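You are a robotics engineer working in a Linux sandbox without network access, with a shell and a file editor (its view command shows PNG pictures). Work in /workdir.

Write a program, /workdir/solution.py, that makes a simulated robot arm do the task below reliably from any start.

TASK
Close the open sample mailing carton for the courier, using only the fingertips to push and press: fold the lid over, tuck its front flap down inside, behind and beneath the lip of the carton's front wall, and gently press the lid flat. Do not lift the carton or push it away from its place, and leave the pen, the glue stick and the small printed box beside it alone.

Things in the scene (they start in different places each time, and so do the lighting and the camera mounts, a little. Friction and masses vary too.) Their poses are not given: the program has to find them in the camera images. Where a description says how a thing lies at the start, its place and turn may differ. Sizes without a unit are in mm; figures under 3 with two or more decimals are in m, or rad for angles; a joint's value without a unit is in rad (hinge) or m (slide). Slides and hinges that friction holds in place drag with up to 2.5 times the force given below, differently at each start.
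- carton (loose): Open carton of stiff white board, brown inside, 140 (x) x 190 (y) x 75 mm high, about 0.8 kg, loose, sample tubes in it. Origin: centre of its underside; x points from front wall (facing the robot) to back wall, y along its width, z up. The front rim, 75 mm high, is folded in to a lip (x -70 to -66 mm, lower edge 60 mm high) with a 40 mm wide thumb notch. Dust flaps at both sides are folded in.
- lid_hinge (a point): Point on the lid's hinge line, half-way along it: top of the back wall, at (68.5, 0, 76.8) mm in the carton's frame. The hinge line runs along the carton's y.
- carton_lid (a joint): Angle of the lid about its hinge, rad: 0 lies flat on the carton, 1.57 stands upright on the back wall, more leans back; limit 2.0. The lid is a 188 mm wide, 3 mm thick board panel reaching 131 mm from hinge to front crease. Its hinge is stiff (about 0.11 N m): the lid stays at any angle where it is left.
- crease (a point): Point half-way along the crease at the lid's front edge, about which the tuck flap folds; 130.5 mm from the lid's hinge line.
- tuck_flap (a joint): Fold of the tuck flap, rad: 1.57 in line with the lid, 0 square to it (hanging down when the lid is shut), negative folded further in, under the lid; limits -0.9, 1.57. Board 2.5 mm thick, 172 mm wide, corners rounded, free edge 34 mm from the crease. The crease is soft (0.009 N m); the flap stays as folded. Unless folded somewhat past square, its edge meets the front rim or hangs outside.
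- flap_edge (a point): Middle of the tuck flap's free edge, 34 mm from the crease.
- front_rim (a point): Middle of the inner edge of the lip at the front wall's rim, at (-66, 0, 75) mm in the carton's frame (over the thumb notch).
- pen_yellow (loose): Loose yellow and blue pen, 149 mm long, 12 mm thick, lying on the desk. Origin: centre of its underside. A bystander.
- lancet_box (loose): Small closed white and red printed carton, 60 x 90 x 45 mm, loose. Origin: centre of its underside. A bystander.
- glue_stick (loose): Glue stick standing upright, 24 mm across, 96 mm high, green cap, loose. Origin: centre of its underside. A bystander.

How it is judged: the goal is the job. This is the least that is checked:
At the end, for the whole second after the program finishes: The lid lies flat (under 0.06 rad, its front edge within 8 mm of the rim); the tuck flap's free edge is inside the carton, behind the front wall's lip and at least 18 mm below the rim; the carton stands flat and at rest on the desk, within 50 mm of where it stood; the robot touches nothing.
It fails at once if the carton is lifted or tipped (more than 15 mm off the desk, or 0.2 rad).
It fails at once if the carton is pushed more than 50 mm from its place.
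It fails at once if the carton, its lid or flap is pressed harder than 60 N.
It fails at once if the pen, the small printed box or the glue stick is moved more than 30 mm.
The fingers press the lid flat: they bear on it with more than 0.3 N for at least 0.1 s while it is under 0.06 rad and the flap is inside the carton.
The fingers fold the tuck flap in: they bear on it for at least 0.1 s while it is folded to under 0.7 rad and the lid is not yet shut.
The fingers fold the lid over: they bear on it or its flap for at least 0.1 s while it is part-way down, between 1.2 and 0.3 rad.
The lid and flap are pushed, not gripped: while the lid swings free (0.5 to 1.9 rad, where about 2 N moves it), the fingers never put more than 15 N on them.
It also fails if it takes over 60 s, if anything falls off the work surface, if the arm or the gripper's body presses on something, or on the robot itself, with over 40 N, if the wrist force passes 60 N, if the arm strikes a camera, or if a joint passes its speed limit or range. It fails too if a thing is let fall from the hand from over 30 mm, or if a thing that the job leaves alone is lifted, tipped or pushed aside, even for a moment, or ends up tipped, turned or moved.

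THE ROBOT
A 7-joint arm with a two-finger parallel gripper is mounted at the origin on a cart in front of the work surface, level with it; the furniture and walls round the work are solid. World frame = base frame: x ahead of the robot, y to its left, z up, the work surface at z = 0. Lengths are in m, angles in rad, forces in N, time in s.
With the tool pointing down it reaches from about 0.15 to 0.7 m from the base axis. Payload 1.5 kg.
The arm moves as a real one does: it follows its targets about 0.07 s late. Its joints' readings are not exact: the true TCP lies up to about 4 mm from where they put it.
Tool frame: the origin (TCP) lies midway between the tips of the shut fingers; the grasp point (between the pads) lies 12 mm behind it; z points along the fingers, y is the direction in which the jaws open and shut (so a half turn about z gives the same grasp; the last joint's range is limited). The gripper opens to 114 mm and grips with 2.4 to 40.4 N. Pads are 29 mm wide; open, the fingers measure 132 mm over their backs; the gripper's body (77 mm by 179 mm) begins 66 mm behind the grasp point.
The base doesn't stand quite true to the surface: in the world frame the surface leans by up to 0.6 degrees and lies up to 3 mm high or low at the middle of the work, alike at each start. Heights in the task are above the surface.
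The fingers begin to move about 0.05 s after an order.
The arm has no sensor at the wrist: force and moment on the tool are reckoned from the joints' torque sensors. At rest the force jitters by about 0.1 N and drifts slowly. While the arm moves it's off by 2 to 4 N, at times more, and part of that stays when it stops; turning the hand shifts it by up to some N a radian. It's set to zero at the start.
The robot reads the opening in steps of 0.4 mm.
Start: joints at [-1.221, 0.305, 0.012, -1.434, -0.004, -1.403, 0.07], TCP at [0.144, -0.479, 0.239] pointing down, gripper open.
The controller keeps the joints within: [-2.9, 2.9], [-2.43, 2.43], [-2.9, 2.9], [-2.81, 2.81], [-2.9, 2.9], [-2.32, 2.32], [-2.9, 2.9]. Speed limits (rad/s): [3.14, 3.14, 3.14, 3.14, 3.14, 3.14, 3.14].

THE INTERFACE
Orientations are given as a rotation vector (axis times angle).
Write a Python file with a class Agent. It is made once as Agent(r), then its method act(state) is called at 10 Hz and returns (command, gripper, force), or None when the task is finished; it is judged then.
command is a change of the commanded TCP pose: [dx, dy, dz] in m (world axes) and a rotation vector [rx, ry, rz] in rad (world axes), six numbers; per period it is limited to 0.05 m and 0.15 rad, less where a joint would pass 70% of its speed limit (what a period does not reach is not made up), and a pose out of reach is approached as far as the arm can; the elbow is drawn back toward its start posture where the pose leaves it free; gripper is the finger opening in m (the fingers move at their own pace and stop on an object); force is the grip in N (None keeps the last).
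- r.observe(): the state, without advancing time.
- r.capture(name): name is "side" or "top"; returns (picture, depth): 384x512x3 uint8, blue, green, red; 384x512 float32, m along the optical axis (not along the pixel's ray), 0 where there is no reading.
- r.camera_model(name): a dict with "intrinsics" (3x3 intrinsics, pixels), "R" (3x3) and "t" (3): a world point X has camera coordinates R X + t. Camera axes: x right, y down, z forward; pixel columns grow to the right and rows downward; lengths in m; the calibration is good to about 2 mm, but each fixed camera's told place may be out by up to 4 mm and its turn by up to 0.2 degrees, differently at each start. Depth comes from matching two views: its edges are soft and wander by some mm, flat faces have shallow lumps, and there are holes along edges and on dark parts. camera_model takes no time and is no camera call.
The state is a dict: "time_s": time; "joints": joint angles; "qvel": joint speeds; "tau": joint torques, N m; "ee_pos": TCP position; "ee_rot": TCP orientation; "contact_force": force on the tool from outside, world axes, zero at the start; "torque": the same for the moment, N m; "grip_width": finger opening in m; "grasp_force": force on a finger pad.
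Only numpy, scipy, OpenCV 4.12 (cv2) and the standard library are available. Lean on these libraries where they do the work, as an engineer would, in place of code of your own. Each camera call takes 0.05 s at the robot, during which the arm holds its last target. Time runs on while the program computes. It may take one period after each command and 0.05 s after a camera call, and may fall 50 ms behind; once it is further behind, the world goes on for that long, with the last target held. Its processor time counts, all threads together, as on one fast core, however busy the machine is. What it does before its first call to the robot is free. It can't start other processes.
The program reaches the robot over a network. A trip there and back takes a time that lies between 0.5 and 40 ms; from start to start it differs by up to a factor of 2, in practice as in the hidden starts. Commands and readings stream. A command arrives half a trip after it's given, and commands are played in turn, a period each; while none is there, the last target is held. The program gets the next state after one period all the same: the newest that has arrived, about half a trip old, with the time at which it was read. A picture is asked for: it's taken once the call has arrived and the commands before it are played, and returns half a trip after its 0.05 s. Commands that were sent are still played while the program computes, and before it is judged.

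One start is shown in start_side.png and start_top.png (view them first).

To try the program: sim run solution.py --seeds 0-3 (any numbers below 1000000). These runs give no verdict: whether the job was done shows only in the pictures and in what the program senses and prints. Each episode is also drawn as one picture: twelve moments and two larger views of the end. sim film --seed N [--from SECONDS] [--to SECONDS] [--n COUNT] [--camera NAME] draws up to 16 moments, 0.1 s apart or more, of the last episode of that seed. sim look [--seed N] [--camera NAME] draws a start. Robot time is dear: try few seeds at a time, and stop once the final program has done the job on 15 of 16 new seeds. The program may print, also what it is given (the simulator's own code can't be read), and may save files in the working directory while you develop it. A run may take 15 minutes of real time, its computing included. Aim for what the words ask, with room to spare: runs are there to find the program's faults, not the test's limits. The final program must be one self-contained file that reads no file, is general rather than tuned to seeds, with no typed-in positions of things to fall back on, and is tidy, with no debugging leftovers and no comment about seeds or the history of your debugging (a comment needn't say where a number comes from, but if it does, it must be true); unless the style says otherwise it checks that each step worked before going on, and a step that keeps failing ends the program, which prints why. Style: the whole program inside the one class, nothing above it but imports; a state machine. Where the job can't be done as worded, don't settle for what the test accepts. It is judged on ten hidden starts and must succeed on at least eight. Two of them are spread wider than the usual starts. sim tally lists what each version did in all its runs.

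View /workdir/start_side.png

View /workdir/start_top.png

```bash
cd /workdir; ls -la; sim --help; sim run --help; sim film --help; sim look --help; python3 -c "import matplotlib; print(matplotlib.__version__)"; nproc
```

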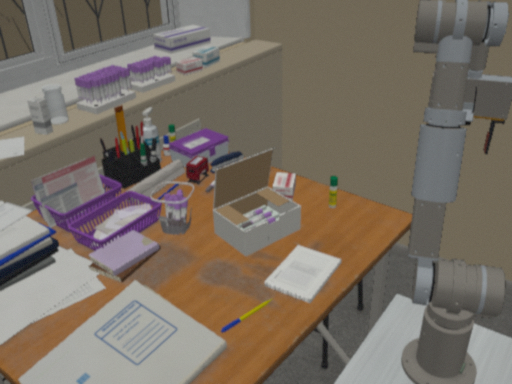

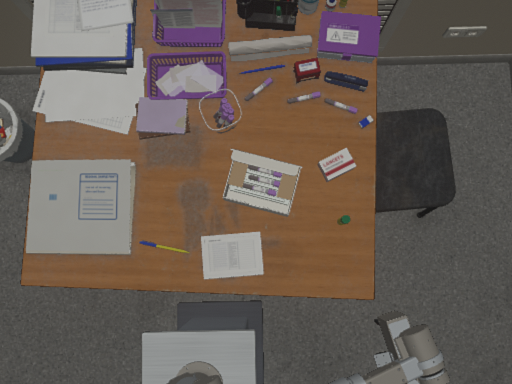

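```text
total 540
drwxr-xr-x  3 agent agent   4096 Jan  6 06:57 .
drwxr-xr-x 23 root  root    4096 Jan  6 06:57 ..
drwxr-xr-x  2 agent agent   4096 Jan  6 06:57 pics
-rw-r--r--  1 agent agent 286654 Jan  1  1970 start_side.png
-rw-r--r--  1 agent agent 253082 Jan  1  1970 start_top.png
usage: sim [-h] {run,look,film,tally} ...

positional arguments:
  {run,look,film,tally}

options:
  -h, --help            show this help message and exit
usage: sim run [-h] [--seeds SEEDS] [--film] program

positional arguments:
  program

options:
  -h, --help     show this help message and exit
  --seeds SEEDS
  --film
usage: sim film [-h] [--seed SEED] [--from START] [--to STOP] [--n N]
                [--camera CAMERA]

options:
  -h, --help       show this help message and exit
  --seed SEED
  --from START
  --to STOP
  --n N
  --camera CAMERA
usage: sim look [-h] [--seed SEED] [--camera CAMERA]

options:
  -h, --help       show this help message and exit
  --seed SEED
  --camera CAMERA
4
Traceback (most recent call last):
  File "<string>", line 1, in <module>
    import matplotlib; print(matplotlib.__version__)
    ^^^^^^^^^^^^^^^^^
ModuleNotFoundError: No module named 'matplotlib'
```

```bash
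cd /workdir; mkdir -p data; cat > grab.py <<'E'
import numpy as np, pickle, time, os
class Agent:
    def __init__(s,r):
        s.r=r
    def act(s,st):
        d={'st':st}
        for n in ('side','top'):
            d[n]=[s.r.capture(n) for i in range(3)]
            d[n+'_m']=s.r.camera_model(n)
        k=int(abs(d['top_m']['t'][0])*1e7)
        pickle.dump(d,open('/workdir/data/g_%d.pkl'%k,'wb'))
        print(k,st,d['top_m'],d['side_m'])
        return None
E
sim run grab.py --seeds 0-7; ls -lt data pics
```

```text
seed 0: ran (1.7 s)
  peaks (forces smoothed over 0.04 s; joint_speed as a share of its limit): {'wrist_N': 0.09, 'joint_speed': 0.0}
  printed:
    1570227 {'time_s': 0.0, 'joints': array([-1.22210124e+00,  3.04900338e-01,  1.46589130e-02, -1.43873985e+00,
            1.25557235e-03, -1.40010189e+00,  6.85997828e-02]), 'qvel': array([-0.00231066, -0.00080146, -0.00246772,  0.00024687,  0.00304564,
            0.00145941,  0.0020261 ]), 'tau': array([-5.06485260e-02, -1.99048925e+01, -5.30854145e-01,  8.30592470e+00,
           -4.76858390e-01, -1.68687581e-03,  1.28987767e-02]), 'ee_pos': array([ 0.14581383, -0.47725969,  0.2364762 ]), 'ee_rot': array([-2.51800655e+00,  1.86876153e+00, -1.97028600e-03]), 'contact_force': array([0., 0., 0.]), 'torque': array([-0.00292087, -0.00188933, -0.00439346]), 'grasp_force': 0.0, 'grip_width': 0.11433} {'intrinsics': array([[512.77968091,   0.        , 256.65974137],
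           [  0.        , 512.77968091, 192.62853154],
           [  0.        ,   0.        ,   1.        ]]), 'R': array([[ 4.07752908e-03, -9.99990732e-01,  1.38181754e-03],
           [-9.92835733e-01, -4.21336254e-03, -1.19412956e-01],
           [ 1.19417672e-01, -8.85008023e-04, -9.92843712e-01]]), 't': array([-0.15702277,  0.56307814,  1.40194279])} {'intrinsics': array([[526.09979905,   0.        , 258.565331  ],
           [  0.        , 526.09979905, 193.02888456],
           [  0.        ,   0.        ,   1.        ]]), 'R': array([[-0.81656384, -0.57712577, -0.01222069],
           [-0.27272929,  0.40436488, -0.87298785],
           [ 0.5087654 , -0.70951736, -0.48758884]]), 't': array([0.32889935, 0.35441066, 1.00822046])}
seed 1: ran (1.72 s)
  peaks (forces smoothed over 0.04 s; joint_speed as a share of its limit): {'wrist_N': 0.09, 'joint_speed': 0.0}
  printed:
    1650806 {'time_s': 0.0, 'joints': array([-1.22209608e+00,  3.04905068e-01,  1.46517160e-02, -1.43874499e+00,
            1.25703017e-03, -1.40008824e+00,  6.85895824e-02]), 'qvel': array([-0.00220867, -0.00054245, -0.00113709,  0.00085022,  0.00313319,
            0.00093002,  0.00222591]), 'tau': array([-4.87855206e-02, -1.98910299e+01, -5.24189922e-01,  8.32242649e+00,
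           -4.64509825e-01,  3.63730659e-03,  1.26817268e-02]), 'ee_pos': array([ 0.14581429, -0.47726176,  0.23647209]), 'ee_rot': array([-2.51801629e+00,  1.86875275e+00, -1.97473975e-03]), 'contact_force': array([0., 0., 0.]), 'torque': array([ 0.00433551, -0.00991944,  0.00293477]), 'grasp_force': 0.0, 'grip_width': 0.11433} {'intrinsics': array([[512.77968091,   0.        , 256.65974137],
           [  0.        , 512.77968091, 192.62853154],
           [  0.        ,   0.        ,   1.        ]]), 'R': array([[-0.01928366, -0.99979945,  0.00540325],
           [-0.99531322,  0.01868436, -0.09488146],
           [ 0.09476147, -0.00720759, -0.99547391]]), 't': array([-0.16508067,  0.53392892,  1.41129005])} {'intrinsics': array([[526.09979905,   0.        , 258.565331  ],
           [  0.        , 526.09979905, 193.02888456],
           [  0.        ,   0.        ,   1.        ]]), 'R': array([[-0.82602249, -0.56361575, -0.00491169],
           [-0.28220539,  0.42110576, -0.86199192],
           [ 0.48790056, -0.71063861, -0.50689823]]), 't': array([0.32890327, 0.35393403, 1.0282403 ])}
seed 2: ran (1.76 s)
  peaks (forces smoothed over 0.04 s; joint_speed as a share of its limit): {'wrist_N': 0.09, 'joint_speed': 0.0}
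  printed:
    1508964 {'time_s': 0.0, 'joints': array([-1.22208914e+00,  3.04905244e-01,  1.46550352e-02, -1.43874033e+00,
            1.25141550e-03, -1.40008410e+00,  6.85930216e-02]), 'qvel': array([-0.00117845, -0.00026418, -0.00147215, -0.00026159,  0.00304709,
            0.00057415,  0.00201032]), 'tau': array([-5.08986113e-02, -1.99037542e+01, -5.44908568e-01,  8.30577349e+00,
           -4.73060602e-01, -7.46045688e-04, -2.09574023e-03]), 'ee_pos': array([ 0.1458186 , -0.47726404,  0.2364738 ]), 'ee_rot': array([-2.51803020e+00,  1.86874821e+00, -1.98224859e-03]), 'contact_force': array([0., 0., 0.]), 'torque': array([ 0.00109188,  0.00569642, -0.00310248]), 'grasp_force': 0.0, 'grip_width': 0.11433} {'intrinsics': array([[512.77968091,   0.        , 256.65974137],
           [  0.        , 512.77968091, 192.62853154],
           [  0.        ,   0.        ,   1.        ]]), 'R': array([[-0.02897708, -0.99955964, -0.00639215],
           [-0.99295683,  0.02951943, -0.11474032],
           [ 0.11487849,  0.00302229, -0.99337495]]), 't': array([-0.15089648,  0.55168552,  1.43027795])} {'intrinsics': array([[526.09979905,   0.        , 258.565331  ],
           [  0.        , 526.09979905, 193.02888456],
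           [  0.        ,   0.        ,   1.        ]]), 'R': array([[-0.81090693, -0.58484341, -0.01970138],
           [-0.27827886,  0.41502347, -0.86620806],
           [ 0.51477261, -0.69693164, -0.49929496]]), 't': array([0.35927448, 0.36188251, 1.00559071])}
seed 3: ran (1.72 s)
  peaks (forces smoothed over 0.04 s; joint_speed as a share of its limit): {'wrist_N': 0.09, 'joint_speed': 0.0}
  printed:
    1585585 {'time_s': 0.0, 'joints': array([-1.22209414e+00,  3.04904316e-01,  1.46498807e-02, -1.43874092e+00,
            1.26397587e-03, -1.40009096e+00,  6.85946489e-02]), 'qvel': array([-1.54250356e-03, -1.26530548e-04, -2.02774704e-03, -9.92041672e-05,
            2.70919762e-03, -2.37421699e-05,  1.91936641e-03]), 'tau': array([-3.68245309e-02, -1.98978344e+01, -5.37671094e-01,  8.29311350e+00,
           -4.73421002e-01,  7.30011409e-03,  1.55748959e-02]), 'ee_pos': array([ 0.14581662, -0.47726144,  0.23647377]), 'ee_rot': array([-2.51800727e+00,  1.86875789e+00, -1.98278785e-03]), 'contact_force': array([0., 0., 0.]), 'torque': array([-0.00288547, -0.00401132, -0.00613401]), 'grasp_force': 0.0, 'grip_width': 0.11433} {'intrinsics': array([[512.77968091,   0.        , 256.65974137],
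           [  0.        , 512.77968091, 192.62853154],
           [  0.        ,   0.        ,   1.        ]]), 'R': array([[-0.01255005, -0.99990488, -0.0057214 ],
           [-0.99467424,  0.01306939, -0.1022367 ],
           [ 0.10230175,  0.00440786, -0.99474365]]), 't': array([-0.15855851,  0.54588113,  1.43104275])} {'intrinsics': array([[526.09979905,   0.        , 258.565331  ],
           [  0.        , 526.09979905, 193.02888456],
           [  0.        ,   0.        ,   1.        ]]), 'R': array([[-0.78926089, -0.613419  ,  0.02800667],
           [-0.32856843,  0.38334524, -0.86318551],
           [ 0.51875817, -0.69048067, -0.50410952]]), 't': array([0.3248489 , 0.36801256, 1.01265348])}
seed 4: ran (1.76 s)
  peaks (forces smoothed over 0.04 s; joint_speed as a share of its limit): {'wrist_N': 0.09, 'joint_speed': 0.0}
  printed:
    1579744 {'time_s': 0.0, 'joints': array([-1.22209487e+00,  3.04905285e-01,  1.46535779e-02, -1.43873678e+00,
            1.25810668e-03, -1.40009131e+00,  6.85834500e-02]), 'qvel': array([-0.00181486, -0.00082233, -0.0022103 ,  0.00041135,  0.00297669,
            0.00026091,  0.00191756]), 'tau': array([-4.59238020e-02, -1.99149732e+01, -5.42736912e-01,  8.30831572e+00,
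           -4.79727239e-01,  1.75036918e-02, -5.45393616e-03]), 'ee_pos': array([ 0.14581681, -0.47726334,  0.2364749 ]), 'ee_rot': array([-2.51802567e+00,  1.86874227e+00, -1.98263194e-03]), 'contact_force': array([0., 0., 0.]), 'torque': array([ 0.01139341, -0.00818322,  0.01223522]), 'grasp_force': 0.0, 'grip_width': 0.11433} {'intrinsics': array([[512.77968091,   0.        , 256.65974137],
           [  0.        , 512.77968091, 192.62853154],
           [  0.        ,   0.        ,   1.        ]]), 'R': array([[-0.03092795, -0.99951584,  0.00339749],
           [-0.99198542,  0.03027796, -0.12267099],
           [ 0.12250873, -0.00716423, -0.99244158]]), 't': array([-0.1579744 ,  0.57615074,  1.39316595])} {'intrinsics': array([[526.09979905,   0.        , 258.565331  ],
           [  0.        , 526.09979905, 193.02888456],
           [  0.        ,   0.        ,   1.        ]]), 'R': array([[-0.80219896, -0.59651804,  0.02535857],
           [-0.30970318,  0.37942648, -0.87184832],
           [ 0.51045154, -0.70724945, -0.48911906]]), 't': array([0.32535323, 0.38762163, 1.02086009])}
seed 5: ran (1.71 s)
  peaks (forces smoothed over 0.04 s; joint_speed as a share of its limit): {'wrist_N': 0.09, 'joint_speed': 0.0}
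  printed:
    1597243 {'time_s': 0.0, 'joints': array([-1.22209375e+00,  3.04899813e-01,  1.46522360e-02, -1.43874879e+00,
            1.25908703e-03, -1.40009780e+00,  6.85818870e-02]), 'qvel': array([-0.0019553 , -0.00113085, -0.00167802,  0.00023599,  0.00301662,
           -0.00047902,  0.00151319]), 'tau': array([-4.01417758e-02, -1.99183401e+01, -5.30031685e-01,  8.28673266e+00,
           -4.82228765e-01, -4.18878231e-03,  1.85558653e-02]), 'ee_pos': array([ 0.14581459, -0.47725675,  0.23647325]), 'ee_rot': array([-2.51802090e+00,  1.86873623e+00, -1.96584914e-03]), 'contact_force': array([0., 0., 0.]), 'torque': array([-0.00096287,  0.00257731,  0.00413145]), 'grasp_force': 0.0, 'grip_width': 0.11433} {'intrinsics': array([[512.77968091,   0.        , 256.65974137],
           [  0.        , 512.77968091, 192.62853154],
           [  0.        ,   0.        ,   1.        ]]), 'R': array([[-1.88487873e-02, -9.99821991e-01,  8.42592060e-04],
           [-9.91569521e-01,  1.85851406e-02, -1.28236021e-01],
           [ 1.28197534e-01, -3.25258209e-03, -9.91743320e-01]]), 't': array([-0.15972432,  0.55920497,  1.42467457])} {'intrinsics': array([[526.09979905,   0.        , 258.565331  ],
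           [  0.        , 526.09979905, 193.02888456],
           [  0.        ,   0.        ,   1.        ]]), 'R': array([[-0.81950434, -0.57283976, -0.01634784],
           [-0.28021549,  0.42543375, -0.86051461],
           [ 0.4998919 , -0.70061454, -0.50916338]]), 't': array([0.3514387 , 0.34317591, 1.00277691])}
seed 6: ran (1.72 s)
  peaks (forces smoothed over 0.04 s; joint_speed as a share of its limit): {'wrist_N': 0.09, 'joint_speed': 0.0}
  printed:
    1873885 {'time_s': 0.0, 'joints': array([-1.22210171e+00,  3.04898965e-01,  1.46520496e-02, -1.43874313e+00,
            1.24970045e-03, -1.40008499e+00,  6.85908160e-02]), 'qvel': array([-0.00156724, -0.00087693, -0.00211267,  0.00046294,  0.00285115,
            0.0002183 ,  0.00198361]), 'tau': array([-3.41677044e-02, -1.98917483e+01, -5.30262539e-01,  8.30841150e+00,
           -4.88354263e-01,  6.35970200e-03,  3.00317930e-03]), 'ee_pos': array([ 0.14581016, -0.47726485,  0.23647604]), 'ee_rot': array([-2.51802108e+00,  1.86876662e+00, -1.98347123e-03]), 'contact_force': array([0., 0., 0.]), 'torque': array([0.00501246, 0.00182409, 0.00232481]), 'grasp_force': 0.0, 'grip_width': 0.11433} {'intrinsics': array([[512.77968091,   0.        , 256.65974137],
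           [  0.        , 512.77968091, 192.62853154],
           [  0.        ,   0.        ,   1.        ]]), 'R': array([[ 0.02392279, -0.99970698, -0.00369477],
           [-0.99342661, -0.02335834, -0.1120623 ],
           [ 0.11194316,  0.00635133, -0.99369431]]), 't': array([-0.18738859,  0.53672972,  1.43005958])} {'intrinsics': array([[526.09979905,   0.        , 258.565331  ],
           [  0.        , 526.09979905, 193.02888456],
           [  0.        ,   0.        ,   1.        ]]), 'R': array([[-0.80112512, -0.59849286,  0.00220145],
           [-0.3082228 ,  0.40941947, -0.85870507],
           [ 0.51302754, -0.68860874, -0.51246536]]), 't': array([0.33401006, 0.35851244, 1.01801346])}
seed 7: ran (1.73 s)
  peaks (forces smoothed over 0.04 s; joint_speed as a share of its limit): {'wrist_N': 0.09, 'joint_speed': 0.0}
  printed:
    1866473 {'time_s': 0.0, 'joints': array([-1.22209981e+00,  3.04905461e-01,  1.46509500e-02, -1.43875077e+00,
            1.25814828e-03, -1.40009613e+00,  6.85905447e-02]), 'qvel': array([-0.00158164, -0.0004514 , -0.00131777, -0.00015284,  0.0029662 ,
            0.00067347,  0.00165638]), 'tau': array([-2.22039915e-02, -1.99133665e+01, -5.53318064e-01,  8.32123982e+00,
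           -4.80746490e-01, -1.65905074e-02,  1.39176433e-02]), 'ee_pos': array([ 0.14581081, -0.47725782,  0.23646977]), 'ee_rot': array([-2.51800439e+00,  1.86875483e+00, -1.95692625e-03]), 'contact_force': array([0., 0., 0.]), 'torque': array([-0.00611858,  0.00409752,  0.01110044]), 'grasp_force': 0.0, 'grip_width': 0.11433} {'intrinsics': array([[512.77968091,   0.        , 256.65974137],
           [  0.        , 512.77968091, 192.62853154],
           [  0.        ,   0.        ,   1.        ]]), 'R': array([[-0.01530479, -0.99951784,  0.02701581],
           [-0.99503443,  0.01256745, -0.09873471],
           [ 0.09834758, -0.02839277, -0.99474701]]), 't': array([-0.18664733,  0.53899771,  1.40063536])} {'intrinsics': array([[526.09979905,   0.        , 258.565331  ],
           [  0.        , 526.09979905, 193.02888456],
           [  0.        ,   0.        ,   1.        ]]), 'R': array([[-0.79628056, -0.60456348,  0.02098274],
           [-0.30965759,  0.37756711, -0.87267133],
           [ 0.51966282, -0.70138868, -0.48785702]]), 't': array([0.3153746 , 0.3706786 , 0.98483674])}
8 run
data:
total 64544
-rw-r--r-- 1 agent agent 8259512 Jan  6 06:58 g_1866473.pkl
-rw-r--r-- 1 agent agent 8259512 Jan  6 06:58 g_1873885.pkl
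-rw-r--r-- 1 agent agent 8259512 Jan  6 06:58 g_1579744.pkl
-rw-r--r-- 1 agent agent 8259512 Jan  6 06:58 g_1597243.pkl
-rw-r--r-- 1 agent agent 8259512 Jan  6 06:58 g_1508964.pkl
-rw-r--r-- 1 agent agent 8259512 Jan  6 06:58 g_1585585.pkl
-rw-r--r-- 1 agent agent 8259512 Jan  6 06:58 g_1650806.pkl
-rw-r--r-- 1 agent agent 8259512 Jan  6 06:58 g_1570227.pkl

pics:
total 0
```

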